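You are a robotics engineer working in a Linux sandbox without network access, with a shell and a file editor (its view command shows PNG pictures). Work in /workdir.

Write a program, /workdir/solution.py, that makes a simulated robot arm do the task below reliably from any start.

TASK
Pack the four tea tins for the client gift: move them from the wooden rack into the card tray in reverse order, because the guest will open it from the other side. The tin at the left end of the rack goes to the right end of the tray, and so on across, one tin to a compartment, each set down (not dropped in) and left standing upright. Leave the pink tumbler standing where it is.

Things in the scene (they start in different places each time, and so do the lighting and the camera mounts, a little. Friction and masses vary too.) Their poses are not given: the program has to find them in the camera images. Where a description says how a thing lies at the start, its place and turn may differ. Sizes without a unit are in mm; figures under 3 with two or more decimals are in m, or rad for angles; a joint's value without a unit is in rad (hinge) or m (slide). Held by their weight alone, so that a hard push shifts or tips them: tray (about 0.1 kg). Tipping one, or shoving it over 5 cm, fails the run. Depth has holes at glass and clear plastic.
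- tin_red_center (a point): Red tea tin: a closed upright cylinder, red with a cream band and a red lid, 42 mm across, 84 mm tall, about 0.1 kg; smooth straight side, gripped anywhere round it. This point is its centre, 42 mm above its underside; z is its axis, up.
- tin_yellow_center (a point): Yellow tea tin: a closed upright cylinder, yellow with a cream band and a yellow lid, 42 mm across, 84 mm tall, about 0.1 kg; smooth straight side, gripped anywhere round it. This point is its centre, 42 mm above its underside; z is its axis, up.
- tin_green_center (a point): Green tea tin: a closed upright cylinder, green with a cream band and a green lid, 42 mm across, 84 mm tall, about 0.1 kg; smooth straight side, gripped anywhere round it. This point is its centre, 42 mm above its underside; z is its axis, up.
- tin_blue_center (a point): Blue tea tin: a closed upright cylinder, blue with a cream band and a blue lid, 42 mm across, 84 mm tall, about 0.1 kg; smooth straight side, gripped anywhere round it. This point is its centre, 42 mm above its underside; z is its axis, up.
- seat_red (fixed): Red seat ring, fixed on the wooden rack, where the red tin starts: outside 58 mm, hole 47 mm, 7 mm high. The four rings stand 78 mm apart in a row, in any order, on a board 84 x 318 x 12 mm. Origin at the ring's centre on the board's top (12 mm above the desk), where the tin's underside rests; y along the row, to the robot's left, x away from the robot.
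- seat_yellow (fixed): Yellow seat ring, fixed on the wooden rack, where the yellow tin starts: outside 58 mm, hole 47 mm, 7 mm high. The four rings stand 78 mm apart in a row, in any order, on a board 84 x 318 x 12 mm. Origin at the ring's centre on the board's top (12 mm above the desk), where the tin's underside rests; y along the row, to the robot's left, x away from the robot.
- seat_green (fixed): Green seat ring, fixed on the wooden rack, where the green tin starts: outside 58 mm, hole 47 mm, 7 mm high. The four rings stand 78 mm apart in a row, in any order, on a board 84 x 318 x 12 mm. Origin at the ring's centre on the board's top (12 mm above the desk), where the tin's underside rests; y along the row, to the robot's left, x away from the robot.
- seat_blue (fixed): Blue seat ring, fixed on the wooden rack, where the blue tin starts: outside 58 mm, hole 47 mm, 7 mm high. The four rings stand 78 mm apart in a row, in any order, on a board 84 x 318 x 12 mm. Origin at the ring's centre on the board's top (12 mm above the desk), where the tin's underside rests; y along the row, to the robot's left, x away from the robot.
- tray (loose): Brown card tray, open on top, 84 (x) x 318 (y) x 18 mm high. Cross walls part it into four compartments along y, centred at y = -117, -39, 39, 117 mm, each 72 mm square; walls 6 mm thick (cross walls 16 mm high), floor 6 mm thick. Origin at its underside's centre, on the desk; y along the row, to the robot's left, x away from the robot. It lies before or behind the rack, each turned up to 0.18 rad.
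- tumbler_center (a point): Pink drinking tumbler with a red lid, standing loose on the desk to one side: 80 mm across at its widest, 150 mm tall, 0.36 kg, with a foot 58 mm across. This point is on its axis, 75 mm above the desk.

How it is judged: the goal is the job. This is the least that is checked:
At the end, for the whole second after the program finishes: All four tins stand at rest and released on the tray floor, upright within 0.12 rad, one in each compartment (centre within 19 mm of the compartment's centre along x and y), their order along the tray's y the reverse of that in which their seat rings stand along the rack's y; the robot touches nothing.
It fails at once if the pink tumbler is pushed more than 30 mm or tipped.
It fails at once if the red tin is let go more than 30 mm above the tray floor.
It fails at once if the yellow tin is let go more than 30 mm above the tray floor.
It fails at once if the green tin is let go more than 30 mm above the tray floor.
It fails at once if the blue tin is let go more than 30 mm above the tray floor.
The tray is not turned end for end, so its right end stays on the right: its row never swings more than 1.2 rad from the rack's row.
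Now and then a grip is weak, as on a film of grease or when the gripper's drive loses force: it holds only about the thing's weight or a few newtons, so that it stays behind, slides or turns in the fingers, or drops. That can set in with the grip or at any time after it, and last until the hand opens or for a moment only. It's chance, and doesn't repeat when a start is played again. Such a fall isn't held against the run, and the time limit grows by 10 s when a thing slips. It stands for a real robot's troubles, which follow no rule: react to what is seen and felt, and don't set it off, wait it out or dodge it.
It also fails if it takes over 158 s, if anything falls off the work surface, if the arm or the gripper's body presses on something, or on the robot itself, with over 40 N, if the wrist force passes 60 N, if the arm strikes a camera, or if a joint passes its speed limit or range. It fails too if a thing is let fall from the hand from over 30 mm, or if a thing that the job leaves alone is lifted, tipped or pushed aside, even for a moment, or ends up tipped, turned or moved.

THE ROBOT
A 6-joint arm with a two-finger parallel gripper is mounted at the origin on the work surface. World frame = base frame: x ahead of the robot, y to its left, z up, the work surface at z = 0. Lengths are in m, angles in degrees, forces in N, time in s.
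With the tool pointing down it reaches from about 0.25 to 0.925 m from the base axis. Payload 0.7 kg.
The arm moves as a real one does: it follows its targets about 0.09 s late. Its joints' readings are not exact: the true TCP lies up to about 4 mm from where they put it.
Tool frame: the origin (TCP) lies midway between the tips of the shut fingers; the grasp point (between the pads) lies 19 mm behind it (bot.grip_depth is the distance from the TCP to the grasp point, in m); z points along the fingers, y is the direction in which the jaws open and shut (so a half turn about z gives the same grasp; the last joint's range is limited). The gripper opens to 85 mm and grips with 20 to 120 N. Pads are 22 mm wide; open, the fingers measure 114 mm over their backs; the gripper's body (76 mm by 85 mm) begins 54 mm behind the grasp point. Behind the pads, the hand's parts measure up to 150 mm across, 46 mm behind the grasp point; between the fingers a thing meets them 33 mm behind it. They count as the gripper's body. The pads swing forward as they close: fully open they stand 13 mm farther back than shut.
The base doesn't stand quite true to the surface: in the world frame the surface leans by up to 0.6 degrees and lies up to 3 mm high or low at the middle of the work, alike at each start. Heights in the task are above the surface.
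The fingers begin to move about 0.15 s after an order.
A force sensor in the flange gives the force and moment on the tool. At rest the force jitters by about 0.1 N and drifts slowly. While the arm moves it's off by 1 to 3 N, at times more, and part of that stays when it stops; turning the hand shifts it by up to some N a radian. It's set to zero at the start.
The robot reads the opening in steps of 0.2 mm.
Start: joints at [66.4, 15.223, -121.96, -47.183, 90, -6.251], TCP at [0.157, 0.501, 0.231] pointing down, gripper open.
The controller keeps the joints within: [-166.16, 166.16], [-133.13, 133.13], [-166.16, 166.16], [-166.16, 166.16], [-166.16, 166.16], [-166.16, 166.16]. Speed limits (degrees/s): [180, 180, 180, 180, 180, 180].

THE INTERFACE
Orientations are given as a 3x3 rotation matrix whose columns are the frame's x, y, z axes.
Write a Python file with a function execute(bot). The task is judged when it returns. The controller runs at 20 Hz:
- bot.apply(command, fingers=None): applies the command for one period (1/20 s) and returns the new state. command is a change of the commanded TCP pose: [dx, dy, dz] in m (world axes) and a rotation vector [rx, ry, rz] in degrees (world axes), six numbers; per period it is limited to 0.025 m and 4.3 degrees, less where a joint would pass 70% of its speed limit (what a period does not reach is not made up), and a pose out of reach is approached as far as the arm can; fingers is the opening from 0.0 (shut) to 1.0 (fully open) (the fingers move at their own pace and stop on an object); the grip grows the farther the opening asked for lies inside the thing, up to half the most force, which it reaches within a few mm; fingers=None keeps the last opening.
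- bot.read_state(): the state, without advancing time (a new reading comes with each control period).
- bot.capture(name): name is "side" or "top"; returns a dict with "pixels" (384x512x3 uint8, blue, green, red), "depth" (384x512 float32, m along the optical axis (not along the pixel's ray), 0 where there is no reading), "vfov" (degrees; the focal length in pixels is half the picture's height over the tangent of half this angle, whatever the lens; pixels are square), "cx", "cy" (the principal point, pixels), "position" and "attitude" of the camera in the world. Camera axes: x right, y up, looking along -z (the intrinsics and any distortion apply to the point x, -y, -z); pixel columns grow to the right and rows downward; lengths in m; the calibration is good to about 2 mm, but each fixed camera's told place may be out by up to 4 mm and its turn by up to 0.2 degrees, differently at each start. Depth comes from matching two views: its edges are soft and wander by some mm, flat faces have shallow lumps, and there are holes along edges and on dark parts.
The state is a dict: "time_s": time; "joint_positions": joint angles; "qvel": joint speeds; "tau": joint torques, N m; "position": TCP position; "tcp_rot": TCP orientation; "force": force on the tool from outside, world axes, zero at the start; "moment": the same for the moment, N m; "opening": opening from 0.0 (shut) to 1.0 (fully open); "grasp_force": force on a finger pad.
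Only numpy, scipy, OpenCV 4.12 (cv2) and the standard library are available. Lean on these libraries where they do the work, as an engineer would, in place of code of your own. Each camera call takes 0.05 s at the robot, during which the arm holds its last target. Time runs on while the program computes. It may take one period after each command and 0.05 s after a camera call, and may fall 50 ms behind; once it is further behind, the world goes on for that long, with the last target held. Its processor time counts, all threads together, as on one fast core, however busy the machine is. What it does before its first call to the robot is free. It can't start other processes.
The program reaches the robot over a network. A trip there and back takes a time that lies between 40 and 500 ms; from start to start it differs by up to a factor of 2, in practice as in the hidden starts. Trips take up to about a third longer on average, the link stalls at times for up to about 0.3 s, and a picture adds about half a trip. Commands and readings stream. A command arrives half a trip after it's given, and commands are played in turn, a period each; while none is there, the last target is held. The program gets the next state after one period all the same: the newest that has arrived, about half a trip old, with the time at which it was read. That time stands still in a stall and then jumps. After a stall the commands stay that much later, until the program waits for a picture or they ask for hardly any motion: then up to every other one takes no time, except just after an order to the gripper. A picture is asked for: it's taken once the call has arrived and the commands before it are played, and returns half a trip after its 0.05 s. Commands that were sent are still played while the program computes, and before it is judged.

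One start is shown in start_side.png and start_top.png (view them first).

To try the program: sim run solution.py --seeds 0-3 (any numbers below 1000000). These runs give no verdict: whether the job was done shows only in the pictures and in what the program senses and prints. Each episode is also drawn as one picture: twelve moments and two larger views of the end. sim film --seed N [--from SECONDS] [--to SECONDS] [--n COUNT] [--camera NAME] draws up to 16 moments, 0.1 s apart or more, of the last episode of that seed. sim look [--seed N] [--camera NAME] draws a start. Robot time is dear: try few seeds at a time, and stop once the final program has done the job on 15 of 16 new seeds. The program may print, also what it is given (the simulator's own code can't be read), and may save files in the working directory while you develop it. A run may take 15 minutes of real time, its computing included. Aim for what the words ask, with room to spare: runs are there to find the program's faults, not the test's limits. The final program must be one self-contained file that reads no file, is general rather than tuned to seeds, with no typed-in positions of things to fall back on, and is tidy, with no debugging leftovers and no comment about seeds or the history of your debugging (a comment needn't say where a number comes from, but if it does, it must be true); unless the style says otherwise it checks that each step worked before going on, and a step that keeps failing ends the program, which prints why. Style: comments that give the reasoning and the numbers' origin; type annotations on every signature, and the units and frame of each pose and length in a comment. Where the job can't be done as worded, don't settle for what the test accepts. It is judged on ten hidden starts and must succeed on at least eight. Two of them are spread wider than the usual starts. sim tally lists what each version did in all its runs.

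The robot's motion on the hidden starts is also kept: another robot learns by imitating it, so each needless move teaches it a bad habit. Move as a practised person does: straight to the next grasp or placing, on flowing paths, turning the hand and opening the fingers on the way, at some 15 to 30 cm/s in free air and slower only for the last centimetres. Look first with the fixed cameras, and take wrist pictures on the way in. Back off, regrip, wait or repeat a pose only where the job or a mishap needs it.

View /workdir/start_side.png

View /workdir/start_top.png

```bash
cd /workdir; ls -la; sim --help; sim run --help; sim look --help; sim film --help; python3 -V; nproc
```

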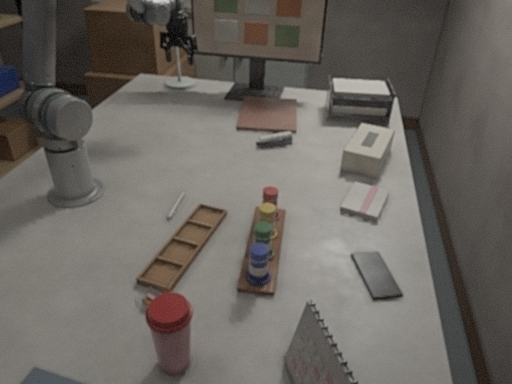

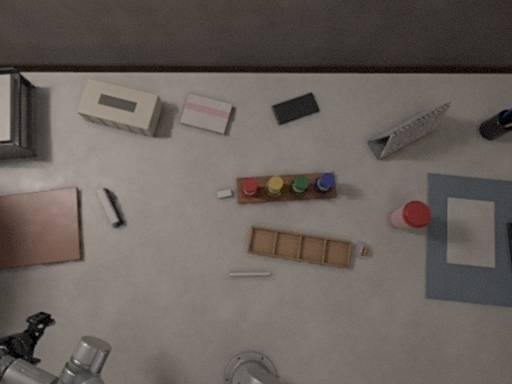

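```text
total 520
drwxr-xr-x  3 agent agent   4096 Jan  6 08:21 .
drwxr-xr-x 23 root  root    4096 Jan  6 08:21 ..
drwxr-xr-x  2 agent agent   4096 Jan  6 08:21 pics
-rw-r--r--  1 agent agent 267221 Jan  1  1970 start_side.png
-rw-r--r--  1 agent agent 249780 Jan  1  1970 start_top.png
usage: sim [-h] {run,look,film,tally} ...

positional arguments:
  {run,look,film,tally}

options:
  -h, --help            show this help message and exit
usage: sim run [-h] [--seeds SEEDS] [--film] program

positional arguments:
  program

options:
  -h, --help     show this help message and exit
  --seeds SEEDS
  --film
usage: sim look [-h] [--seed SEED] [--camera CAMERA]

options:
  -h, --help       show this help message and exit
  --seed SEED
  --camera CAMERA
usage: sim film [-h] [--seed SEED] [--from START] [--to STOP] [--n N]
                [--camera CAMERA]

options:
  -h, --help       show this help message and exit
  --seed SEED
  --from START
  --to STOP
  --n N
  --camera CAMERA
Python 3.13.15
4
```

```bash
cd /workdir; mkdir -p data; cat > grab.py <<'E'
import numpy as np, pickle, time, os
def execute(bot):
    s=bot.read_state()
    out={'state':s,'caps':[]}
    for n in ['top','side','top','side','top']:
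        c=bot.capture(n); out['caps'].append((n,c)); print(n,bot.read_state()['time_s'])
    i=len(os.listdir('/workdir/data'))
    pickle.dump(out,open(f'/workdir/data/g{time.time_ns()}.pkl','wb'))
    print(s, bot.grip_depth, [a for a in dir(bot) if not a.startswith('_')])
    for n,c in out['caps'][:2]: print({k:v for k,v in c.items() if k not in('pixels','depth')})
E
sim run grab.py --seeds 0-3; ls -la data pics; sim tally
```

```text
seed 0: ran (3.53 s)
  peaks (forces smoothed over 0.04 s; joint_speed as a share of its limit): {'wrist_N': 0.02, 'joint_speed': 0.0}
  printed:
    top 0.3167
    side 0.7583
    top 1.2083
    side 1.6583
    top 2.1
    {'time_s': 0.0, 'joint_positions': array([  66.40004888,   15.25280848, -121.98645786,  -47.16224543,
             90.00029455,   -6.25118643]), 'qvel': array([ 0.09389786, -0.05329033, -0.19389183, -0.09161312, -0.14142247,
           -0.01183886]), 'tau': array([-1.55986573e-02, -1.68191965e+01,  9.17583406e+00, -2.53199281e+00,
           -6.90962535e-03,  8.43286934e-03]), 'position': array([0.15642408, 0.50081988, 0.23078865]), 'tcp_rot': array([[ 2.98187008e-01,  9.54507315e-01, -5.42886230e-04],
           [ 9.54506534e-01, -2.98187464e-01, -1.22977955e-03],
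           [-1.33571544e-03, -1.51484169e-04, -9.99999096e-01]]), 'force': array([0., 0., 0.]), 'moment': array([-4.96448958e-05, -6.98519544e-04,  4.22541737e-04]), 'grasp_force': 0.0, 'opening': 1.0003747072599531} 0.0187 ['PlanningError', 'apply', 'capture', 'grip_depth', 'read_state']
    {'vfov': 53.39667624736904, 'cx': 248.05406209793796, 'cy': 199.18203978799394, 'position': array([ 0.34690706, -0.00288297,  1.19867193]), 'attitude': array([[-0.00589042,  0.98717775, -0.1595161 ],
           [-0.99998008, -0.00617667, -0.00129877],
           [-0.0022674 ,  0.15950528,  0.98719447]])}
    {'vfov': 47.826030989718575, 'cx': 250.3061382147366, 'cy': 192.13524922098728, 'position': array([ 0.72486321, -0.92852036,  0.69968103]), 'attitude': array([[ 0.97778948, -0.12303585,  0.16967591],
           [ 0.20937873,  0.53712446, -0.81710333],
           [ 0.00939592,  0.83448157,  0.55095574]])}
seed 1: ran (3.92 s)
  peaks (forces smoothed over 0.04 s; joint_speed as a share of its limit): {'wrist_N': 0.02, 'joint_speed': 0.0}
  printed:
    top 0.3667
    side 0.8917
    top 1.4167
    side 1.9333
    top 2.4583
    {'time_s': 0.0, 'joint_positions': array([  66.40014958,   15.25290077, -121.9865983 ,  -47.16234567,
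             90.00032299,   -6.25092007]), 'qvel': array([-0.02296861,  0.02909239, -0.16896623, -0.02831101,  0.18378045,
            0.1356198 ]), 'tau': array([-1.10729097e-02, -1.68465636e+01,  9.18616339e+00, -2.52889345e+00,
            1.61525774e-02,  1.95197133e-02]), 'position': array([0.15642278, 0.50081945, 0.23078712]), 'tcp_rot': array([[ 2.98189767e-01,  9.54506452e-01, -5.44264811e-04],
           [ 9.54505669e-01, -2.98190225e-01, -1.23170073e-03],
           [-1.33796074e-03, -1.52223293e-04, -9.99999093e-01]]), 'force': array([0., 0., 0.]), 'moment': array([0.00809624, 0.00539718, 0.00305075]), 'grasp_force': 0.0, 'opening': 1.0003747072599531} 0.0187 ['PlanningError', 'apply', 'capture', 'grip_depth', 'read_state']
    {'vfov': 53.39667624736904, 'cx': 248.05406209793796, 'cy': 199.18203978799394, 'position': array([0.33101335, 0.00651719, 1.2220305 ]), 'attitude': array([[-0.02032138,  0.98576309, -0.16690769],
           [-0.99977611, -0.02102037, -0.00242211],
           [-0.00589609,  0.1668211 ,  0.98596955]])}
    {'vfov': 47.826030989718575, 'cx': 250.3061382147366, 'cy': 192.13524922098728, 'position': array([ 0.72403386, -0.91370936,  0.71499833]), 'attitude': array([[ 0.98136183, -0.08863276,  0.1705086 ],
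           [ 0.19079623,  0.55526166, -0.80949447],
           [-0.02292916,  0.82693937,  0.56182339]])}
seed 2: ran (3.08 s)
  peaks (forces smoothed over 0.04 s; joint_speed as a share of its limit): {'wrist_N': 0.02, 'joint_speed': 0.0}
  printed:
    top 0.25
    side 0.6083
    top 0.9667
    side 1.3167
    top 1.675
    {'time_s': 0.0, 'joint_positions': array([  66.40028513,   15.25290422, -121.98653353,  -47.16225482,
             90.00021343,   -6.25083927]), 'qvel': array([-0.04404333, -0.07642178,  0.08281648,  0.03969762,  0.1018929 ,
           -0.13610435]), 'tau': array([-1.55236836e-02, -1.68649601e+01,  9.17501847e+00, -2.53240886e+00,
           -5.01590912e-03, -1.49485795e-02]), 'position': array([0.15642205, 0.50081983, 0.23078728]), 'tcp_rot': array([[ 2.98188854e-01,  9.54506738e-01, -5.42715899e-04],
           [ 9.54505953e-01, -2.98189310e-01, -1.23293982e-03],
           [-1.33868145e-03, -1.50376645e-04, -9.99999093e-01]]), 'force': array([0., 0., 0.]), 'moment': array([-0.00012429,  0.00117621,  0.00088697]), 'grasp_force': 0.0, 'opening': 1.0003747072599531} 0.0187 ['PlanningError', 'apply', 'capture', 'grip_depth', 'read_state']
    {'vfov': 53.39667624736904, 'cx': 248.05406209793796, 'cy': 199.18203978799394, 'position': array([0.34053238, 0.02392837, 1.22673754]), 'attitude': array([[ 0.01236302,  0.98675339, -0.16175572],
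           [-0.99964372,  0.01602381,  0.02134655],
           [ 0.02365572,  0.16143418,  0.98659993]])}
    {'vfov': 47.826030989718575, 'cx': 250.3061382147366, 'cy': 192.13524922098728, 'position': array([ 0.72056045, -0.91195924,  0.73685723]), 'attitude': array([[ 0.97974988, -0.12486414,  0.15652194],
           [ 0.19998386,  0.5718746 , -0.79559154],
           [ 0.00982994,  0.81078258,  0.58526488]])}
seed 3: ran (3.78 s)
  peaks (forces smoothed over 0.04 s; joint_speed as a share of its limit): {'wrist_N': 0.02, 'joint_speed': 0.0}
  printed:
    top 0.3417
    side 0.8417
    top 1.3417
    side 1.8417
    top 2.3333
    {'time_s': 0.0, 'joint_positions': array([  66.40018746,   15.2528861 , -121.98663411,  -47.16226626,
             90.00045853,   -6.25097313]), 'qvel': array([-0.07187481,  0.08373989, -0.00615755,  0.07333852, -0.03389416,
           -0.09641756]), 'tau': array([-3.29912278e-02, -1.68958681e+01,  9.17031673e+00, -2.50899471e+00,
            4.83244777e-03, -2.90805501e-03]), 'position': array([0.15642175, 0.50081922, 0.23078677]), 'tcp_rot': array([[ 2.98188251e-01,  9.54506924e-01, -5.47134262e-04],
           [ 9.54506141e-01, -2.98188713e-01, -1.23236213e-03],
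           [-1.33944745e-03, -1.54767105e-04, -9.99999091e-01]]), 'force': array([0., 0., 0.]), 'moment': array([-0.00637372,  0.0009983 ,  0.00485885]), 'grasp_force': 0.0, 'opening': 1.0003747072599531} 0.0187 ['PlanningError', 'apply', 'capture', 'grip_depth', 'read_state']
    {'vfov': 53.39667624736904, 'cx': 248.05406209793796, 'cy': 199.18203978799394, 'position': array([0.35484521, 0.00780903, 1.22576258]), 'attitude': array([[ 0.02313923,  0.99080029, -0.13333927],
           [-0.99965467,  0.0212691 , -0.01543288],
           [-0.0124549 ,  0.13365033,  0.99095028]])}
    {'vfov': 47.826030989718575, 'cx': 250.3061382147366, 'cy': 192.13524922098728, 'position': array([ 0.70445408, -0.90658245,  0.69955024]), 'attitude': array([[ 0.97816847, -0.12148944,  0.16860235],
           [ 0.20768614,  0.54309908, -0.81357843],
           [ 0.00727341,  0.83083314,  0.55647407]])}
4 run
data:
total 26904
drwxr-xr-x 2 agent agent    4096 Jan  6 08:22 .
drwxr-xr-x 4 agent agent    4096 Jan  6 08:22 ..
-rw-r--r-- 1 agent agent 6883680 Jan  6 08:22 g1799223744686579397.pkl
-rw-r--r-- 1 agent agent 6883680 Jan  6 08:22 g1799223745207846682.pkl
-rw-r--r-- 1 agent agent 6883680 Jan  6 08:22 g1799223745796844611.pkl
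-rw-r--r-- 1 agent agent 6883680 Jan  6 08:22 g1799223746346850375.pkl

pics:
total 8
drwxr-xr-x 2 agent agent 4096 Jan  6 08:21 .
drwxr-xr-x 4 agent agent 4096 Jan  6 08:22 ..
version 1, grab.py: 4 runs, on seeds 0-3; peak wrist force 0 N, highest fall 0 mm, largest shift of a thing to be left alone 0 mm
The program as it stands hasn't run.
```

```bash
cd /workdir; cat > view.py <<'E'
import pickle,glob,numpy as np,cv2
fs=sorted(glob.glob('data/g*.pkl'))
def cloud(c):
    d=c['depth'];f=192/np.tan(np.radians(c['vfov']/2))
    v,u=np.mgrid[:384,:512]
    P=np.stack([(u-c['cx'])/f*d,-(v-c['cy'])/f*d,-d],-1)
    return P@c['attitude'].T+c['position']
rows=[]
for f in fs:
    D=pickle.load(open(f,'rb'))
    rows.append(np.hstack([D['caps'][0][1]['pixels'],D['caps'][1][1]['pixels']]))
cv2.imwrite('v1.png',np.vstack(rows))
rows=[]
for f in fs:
    D=pickle.load(open(f,'rb'));c=D['caps'][0][1]
    P=cloud(c);z=P[...,2]
    h=cv2.applyColorMap(np.clip((z+.01)/.11*255,0,255).astype('u1'),cv2.COLORMAP_TURBO);h[c['depth']==0]=0
    s=np.s_[140:300,170:410]
    rows.append(cv2.resize(np.hstack([c['pixels'][s],h[s]]),None,fx=3,fy=3,interpolation=cv2.INTER_NEAREST))
cv2.imwrite('v2.png',np.vstack(rows))
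E
python3 view.py
```

View /workdir/v1.png

View /workdir/v2.png

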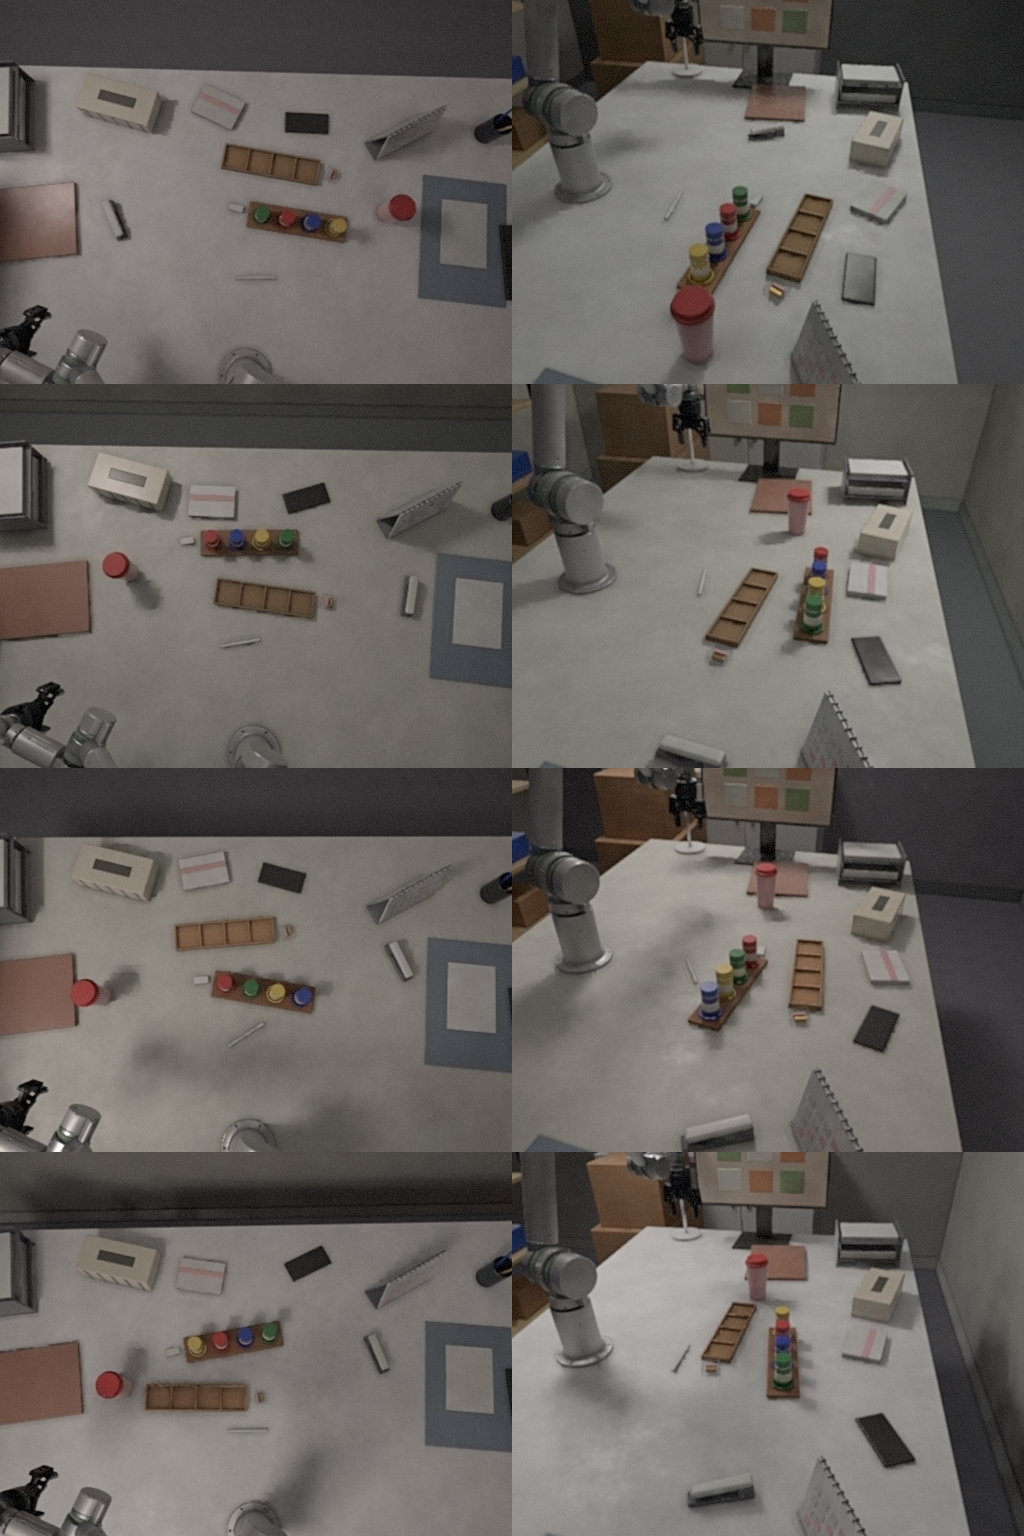

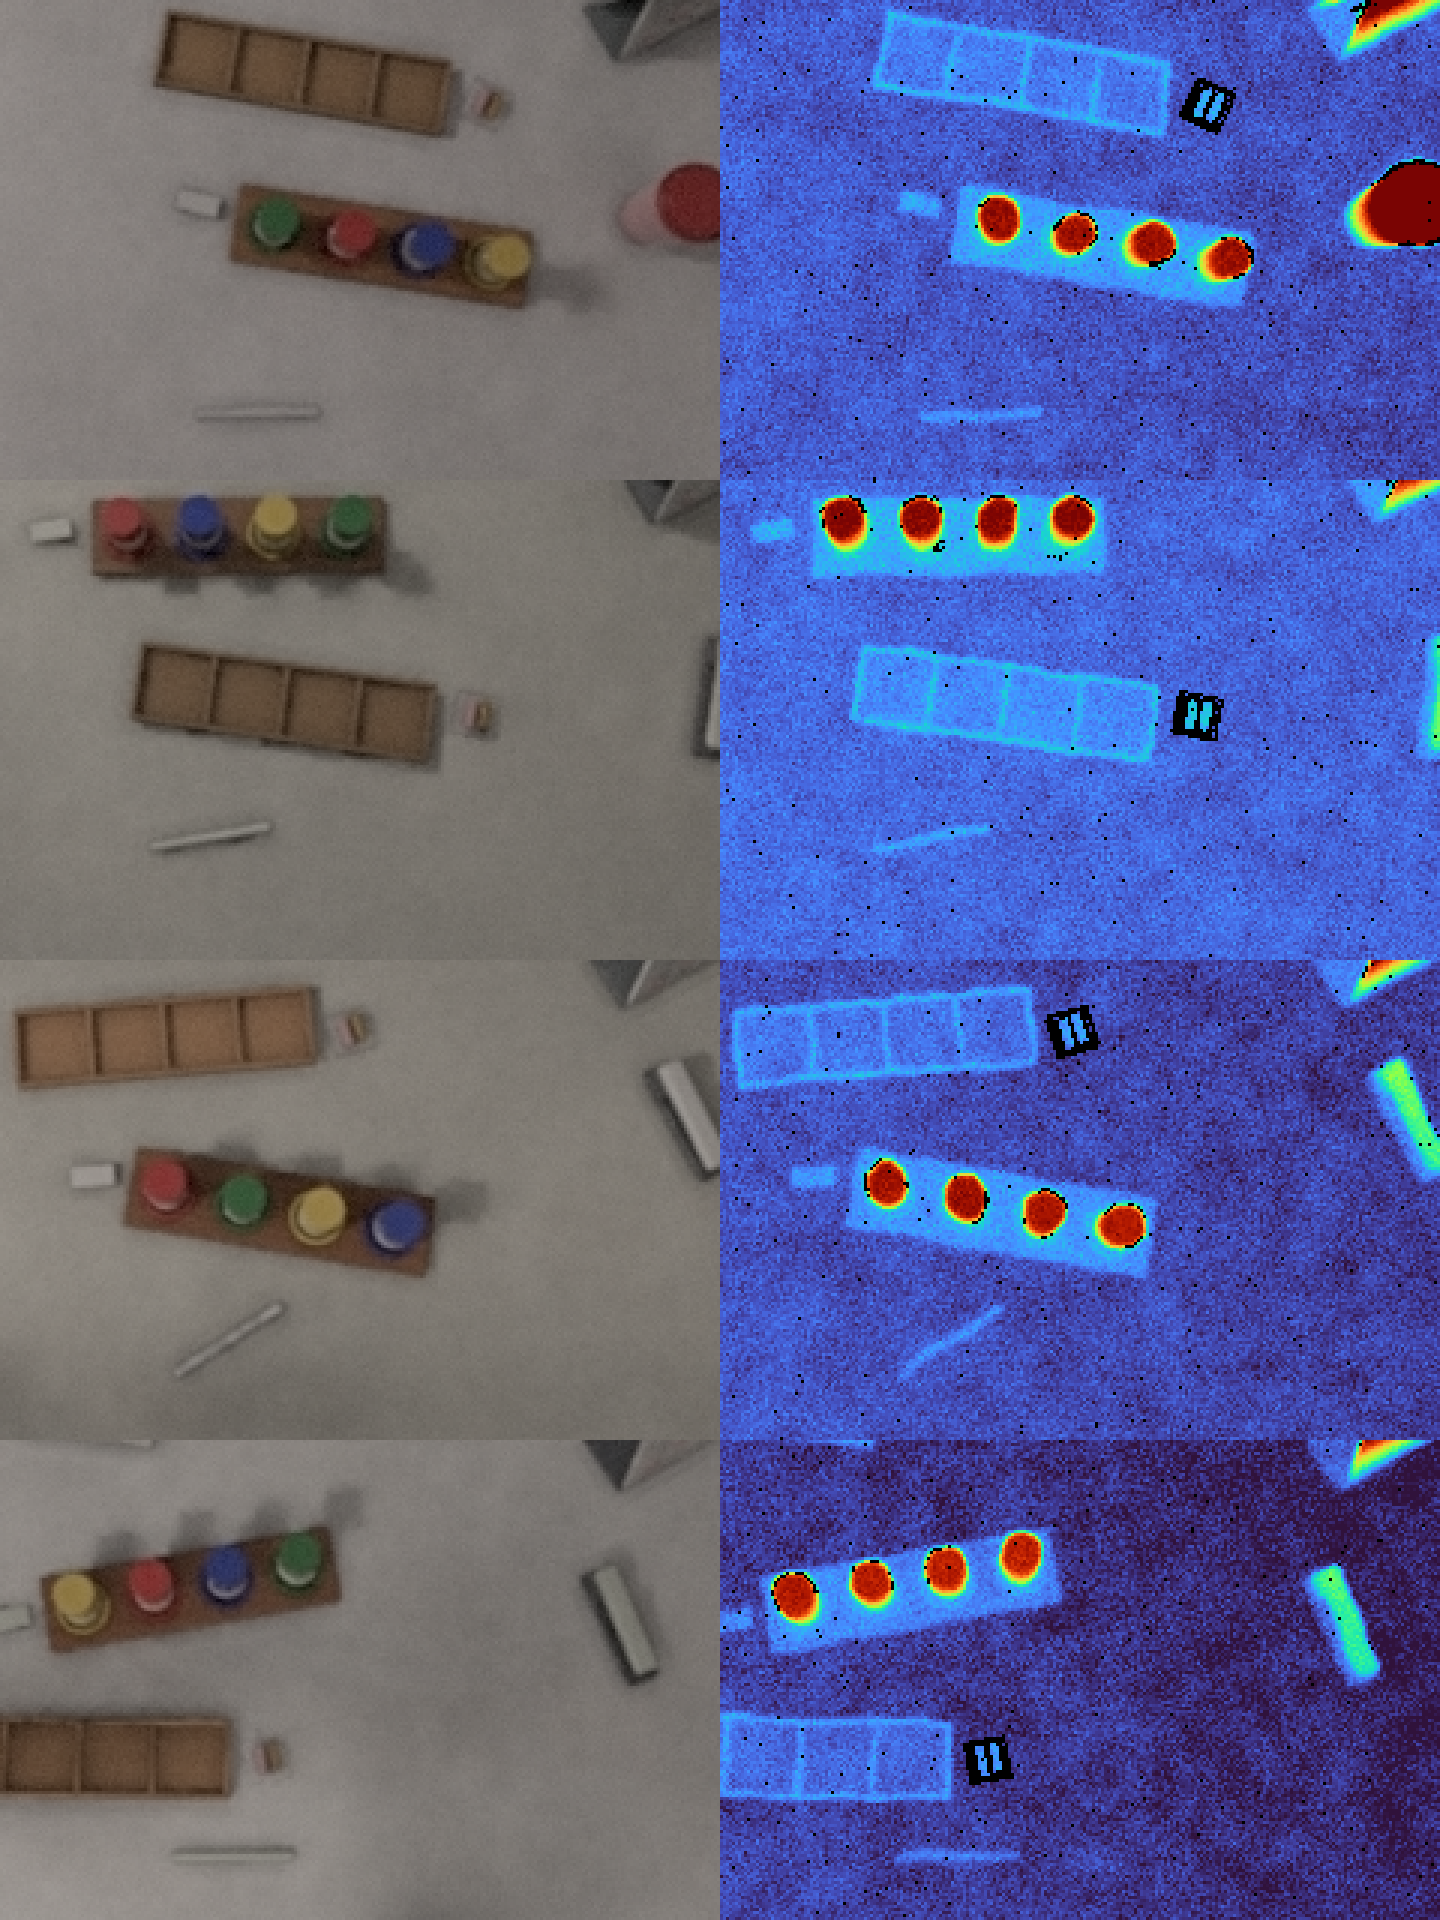

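```bash
cd /workdir; cat > an.py <<'E'
import pickle,glob,numpy as np,cv2
from view import cloud
np.set_printoptions(precision=4,suppress=True,linewidth=150)
fs=sorted(glob.glob('data/g*.pkl'))
ims=[];res=[]
for f in fs:
    D=pickle.load(open(f,'rb'));rr=[]
    for n,c in D['caps']:
        P=cloud(c);m=(c['depth']>0)&(abs(P[...,2])<.02)&(P[...,0]>.2)&(P[...,0]<.8)&(abs(P[...,1])<.45)
        Q=P[m];A=np.c_[Q[:,0]-.55,Q[:,1],np.ones(len(Q))];k=np.ones(len(Q),bool)
        for _ in range(6):
            w=np.linalg.lstsq(A[k],Q[k,2],rcond=None)[0];r=Q[:,2]-A@w;k=abs(r)<2.2*r[k].std()
        print(n,w*[57.3,57.3,1000],r[k].std())
        h=P[...,2]-(w[0]*(P[...,0]-.55)+w[1]*P[...,1]+w[2])
        if len(rr)<2: rr.append(cv2.applyColorMap(np.clip((cv2.medianBlur(h.astype('f4'),5)+.008)/.016*255,0,255).astype('u1'),cv2.COLORMAP_TURBO))
        hsv=cv2.cvtColor(c['pixels'],cv2.COLOR_BGR2HSV)
        m=((h>.085)&(h<.11)&(hsv[...,1]>90)&(c['depth']>0)&(P[...,0]>.3)&(P[...,0]<.8)&(abs(P[...,1])<.3))
        o=[]
        for lo,hi in((170,190),(15,35),(50,85),(105,130)):
            mm=m&(((hsv[...,0].astype(int)-lo)%180)<hi-lo)
            N,L,S,_=cv2.connectedComponentsWithStats(mm.astype('u1'));mm=L==1+S[1:,4].argmax()
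            o.append(np.r_[P[mm].mean(0)[:2],np.median(h[mm])]*1000)
        print('    ',np.round(np.array(o).ravel(),1))
    res.append(np.hstack(rr))
    c=D['caps'][1][1];ims.append(cv2.resize(c['pixels'][150:300,150:330],None,fx=4,fy=4,interpolation=cv2.INTER_CUBIC))
cv2.imwrite('v1.png',np.vstack([np.hstack(ims[:2]),np.hstack(ims[2:])]));cv2.imwrite('v2.png',np.vstack(res))
E
python3 an.py
```

View /workdir/v1.png

View /workdir/v2.png

```text
top [0.0928 0.233  1.1572] 0.002313083706180311
     [ 472.5 -119.9   94.2  450.2 -275.1   95.5  490.   -44.3   96.2  464.5 -197.6   95.2]
side [ 0.1063  0.2437 -2.557 ] 0.0015013610502438775
     [ 480.3 -123.1   95.6  457.1 -276.6   95.4  489.7  -60.6   90.3  469.2 -201.5   95.4]
top [0.0718 0.2505 1.0611] 0.002303695006289239
     [ 471.8 -120.6   94.7  451.1 -274.2   95.3  487.9  -43.1   96.1  464.  -198.    95.7]
side [ 0.1002  0.245  -2.5934] 0.0015479769684283203
     [ 480.5 -123.1   95.3  457.  -276.7   95.1  494.8  -58.8   91.7  469.3 -201.3   94.7]
top [0.0613 0.2288 1.0604] 0.002321165675300578
     [ 472.5 -121.8   95.2  450.5 -273.4   95.9  488.6  -44.8   95.5  464.2 -197.3   96.3]
top [-0.0551  0.1131  3.4409] 0.002300157830164149
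     [646.6 142.3  95.5 649.7 -13.7  95.1 656.3 -86.3  96.6 648.6  64.7  94.8]
side [-0.0208  0.0429 -5.9014] 0.0014325107991628298
     [ 652.1  141.3   93.3  656.9  -14.4   94.9  660.6 -105.    93.1  654.2   61.9   95.6]
top [-0.0451  0.1177  3.4766] 0.0022634955290589433
     [647.3 142.2  95.4 650.7 -13.8  94.  657.9 -90.5  95.6 649.6  64.   94. ]
side [ 0.0249  0.0124 -5.9296] 0.0014384836616427466
     [ 653.   140.7   92.2  658.4  -13.9   94.6  661.6 -103.9   91.7  654.3   60.2   96. ]
top [-0.0368  0.1165  3.4344] 0.0022917626635284936
     [647.2 142.3  94.9 649.9 -13.4  94.1 655.3 -90.5  96.7 649.8  65.   94.7]
top [-0.0693  0.3163 -0.9754] 0.0022197399740126493
     [ 481.8   65.5   95.1  452.8  -86.9   94.8  468.4   -9.4   97.   440.7 -162.7   94.2]
side [-0.2465  0.3023  0.5847] 0.0014141177149922073
     [ 485.3   52.6   93.6  458.9 -101.3   94.6  470.5  -32.8   89.8  448.  -184.8   88.8]
top [-0.0742  0.3194 -1.0146] 0.002238834062057962
     [ 481.7   65.9   95.2  451.8  -86.4   95.3  468.3  -10.    96.4  441.4 -161.8   94.2]
side [-0.2316  0.3264  0.6725] 0.0013933860375458644
     [ 485.3   54.3   93.3  459.3 -100.5   95.   470.1  -32.    89.9  447.8 -184.6   89.7]
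top [-0.0662  0.3194 -0.9754] 0.002219706297765111
     [ 483.2   66.4   95.4  452.2  -88.4   94.1  469.7   -9.1   98.7  441.1 -161.7   94. ]
top [-0.2215  0.4111 -4.6457] 0.002351137315446797
     [562.6  93.8  94.9 550.3 171.1  95.3 590.3 -51.2  96.4 575.4  17.9  95.4]
side [-0.1334  0.1682 -3.5946] 0.0014654910562890448
     [571.6  82.6  92.3 559.5 157.6  94.5 594.7 -64.8  95.8 584.8   6.   93.6]
top [-0.2202  0.4149 -4.6557] 0.002387545932571881
     [562.1  93.3  95.7 550.  169.5  95.9 586.1 -55.8  95.5 575.1  16.7  95.3]
side [-0.1216  0.1435 -3.657 ] 0.0014532823590770517
     [570.6  81.7  93.  559.7 155.7  94.5 596.4 -67.   96.1 584.1   6.7  94.3]
top [-0.2164  0.4207 -4.6233] 0.002359765049521018
     [561.   95.1  94.6 550.1 170.4  96.2 587.1 -54.7  95.  575.2  17.4  94. ]
```

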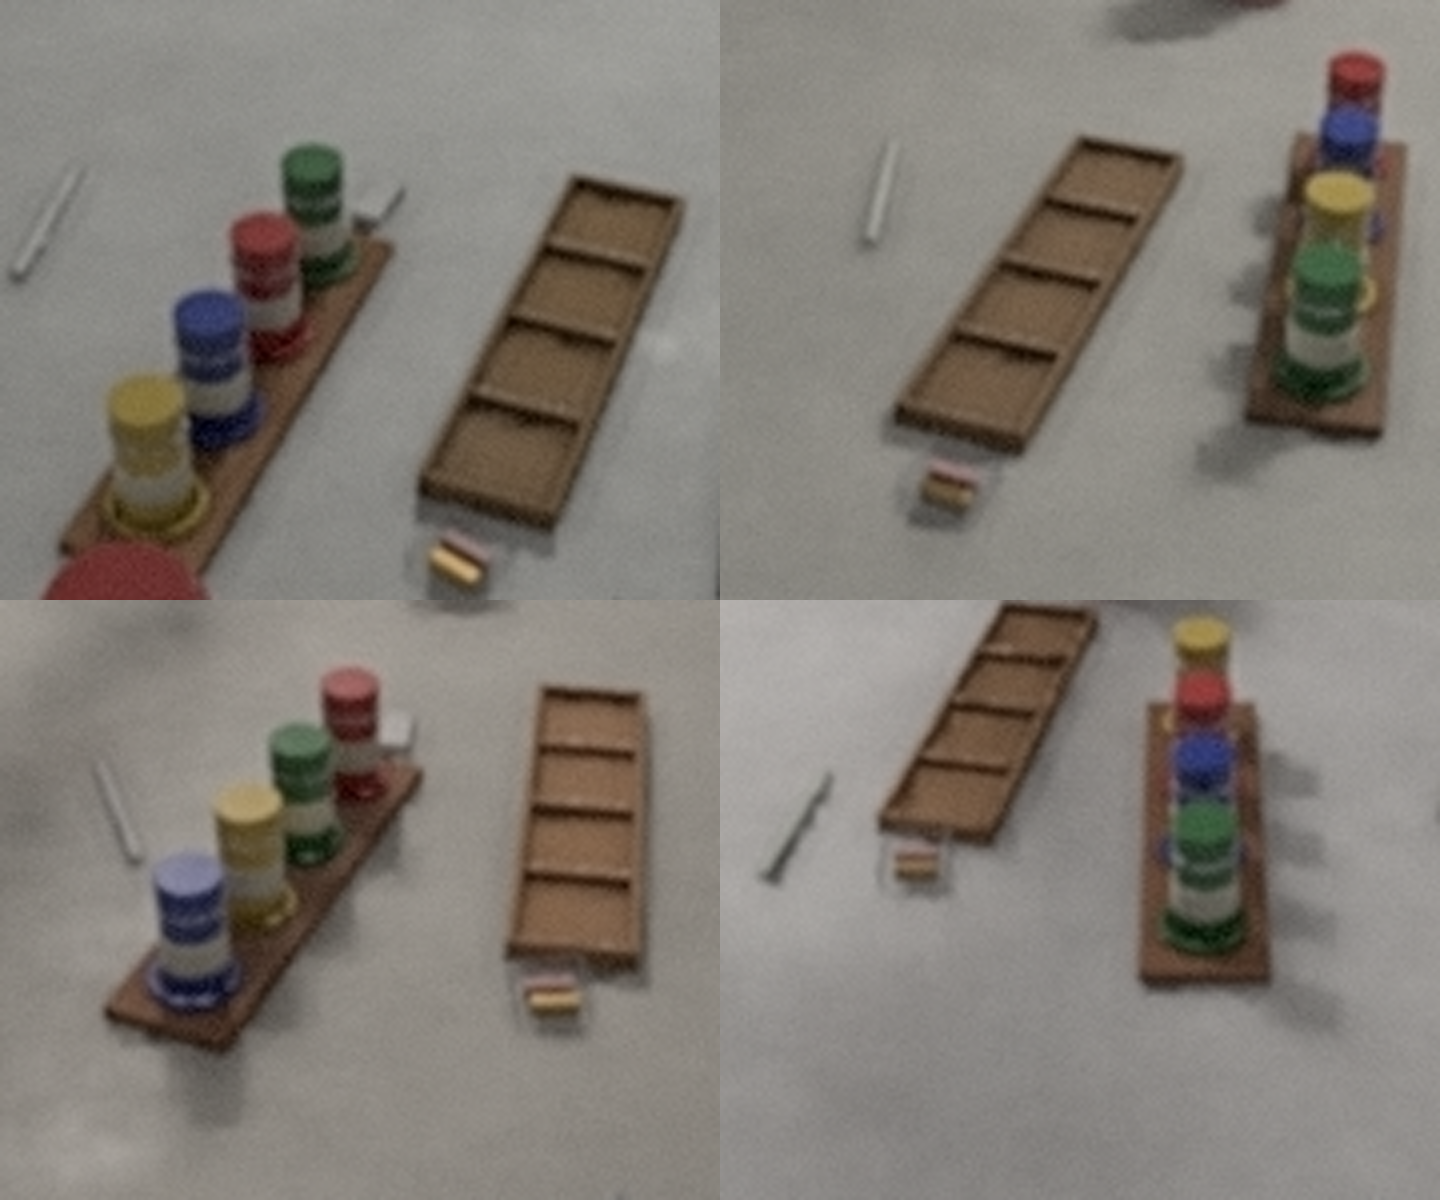

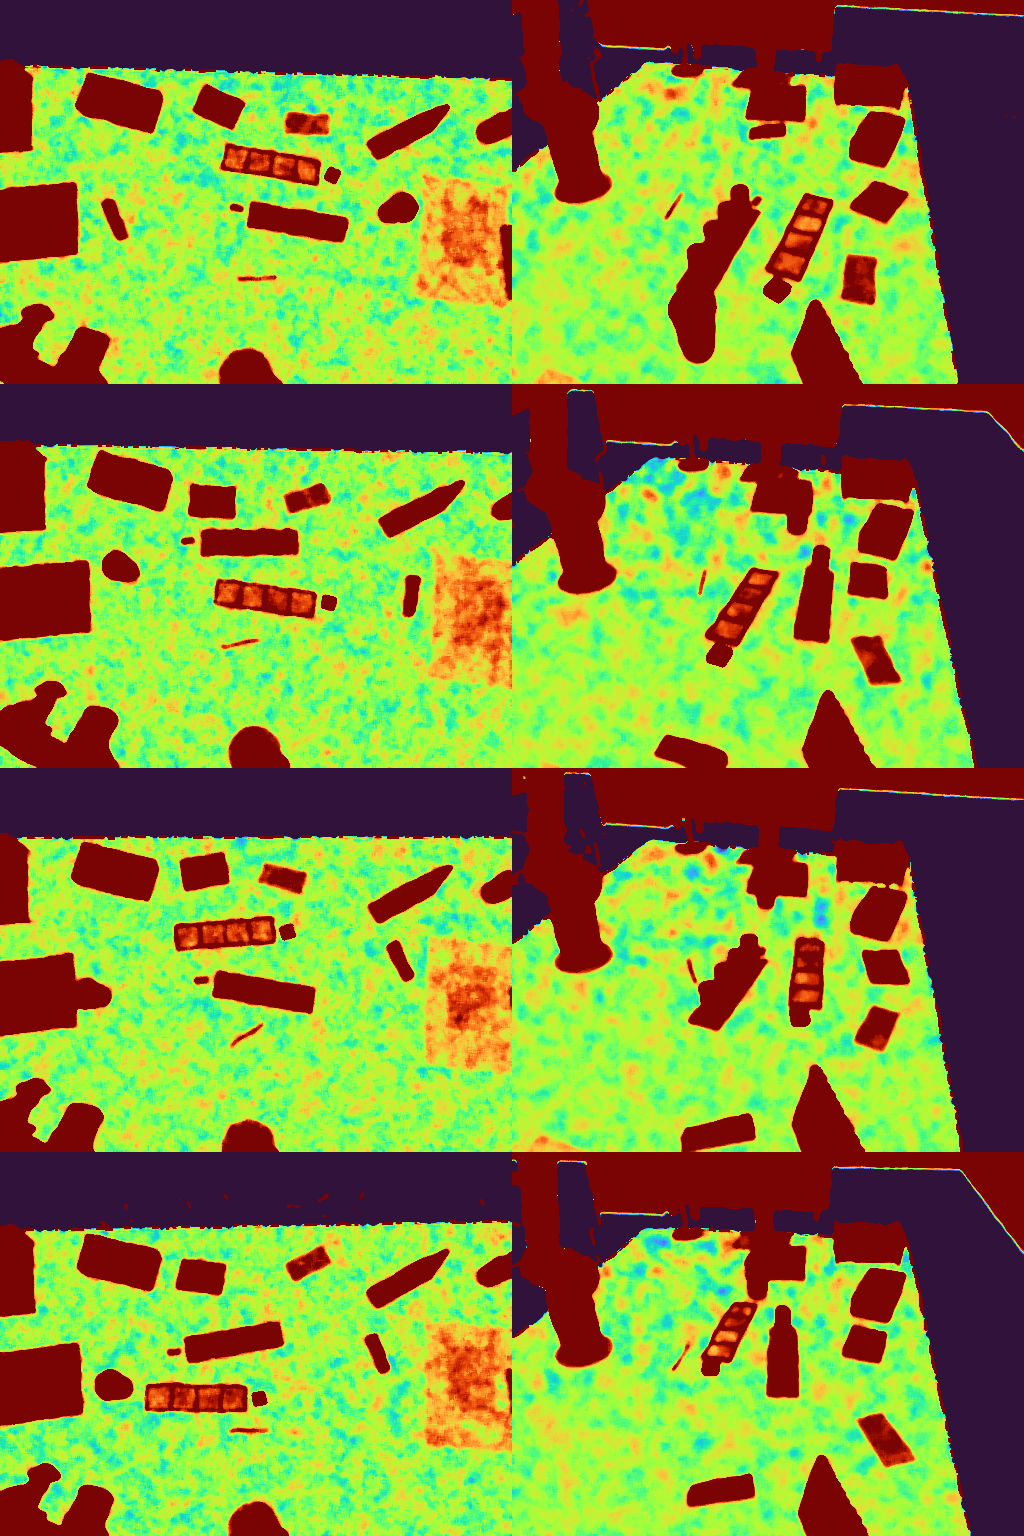

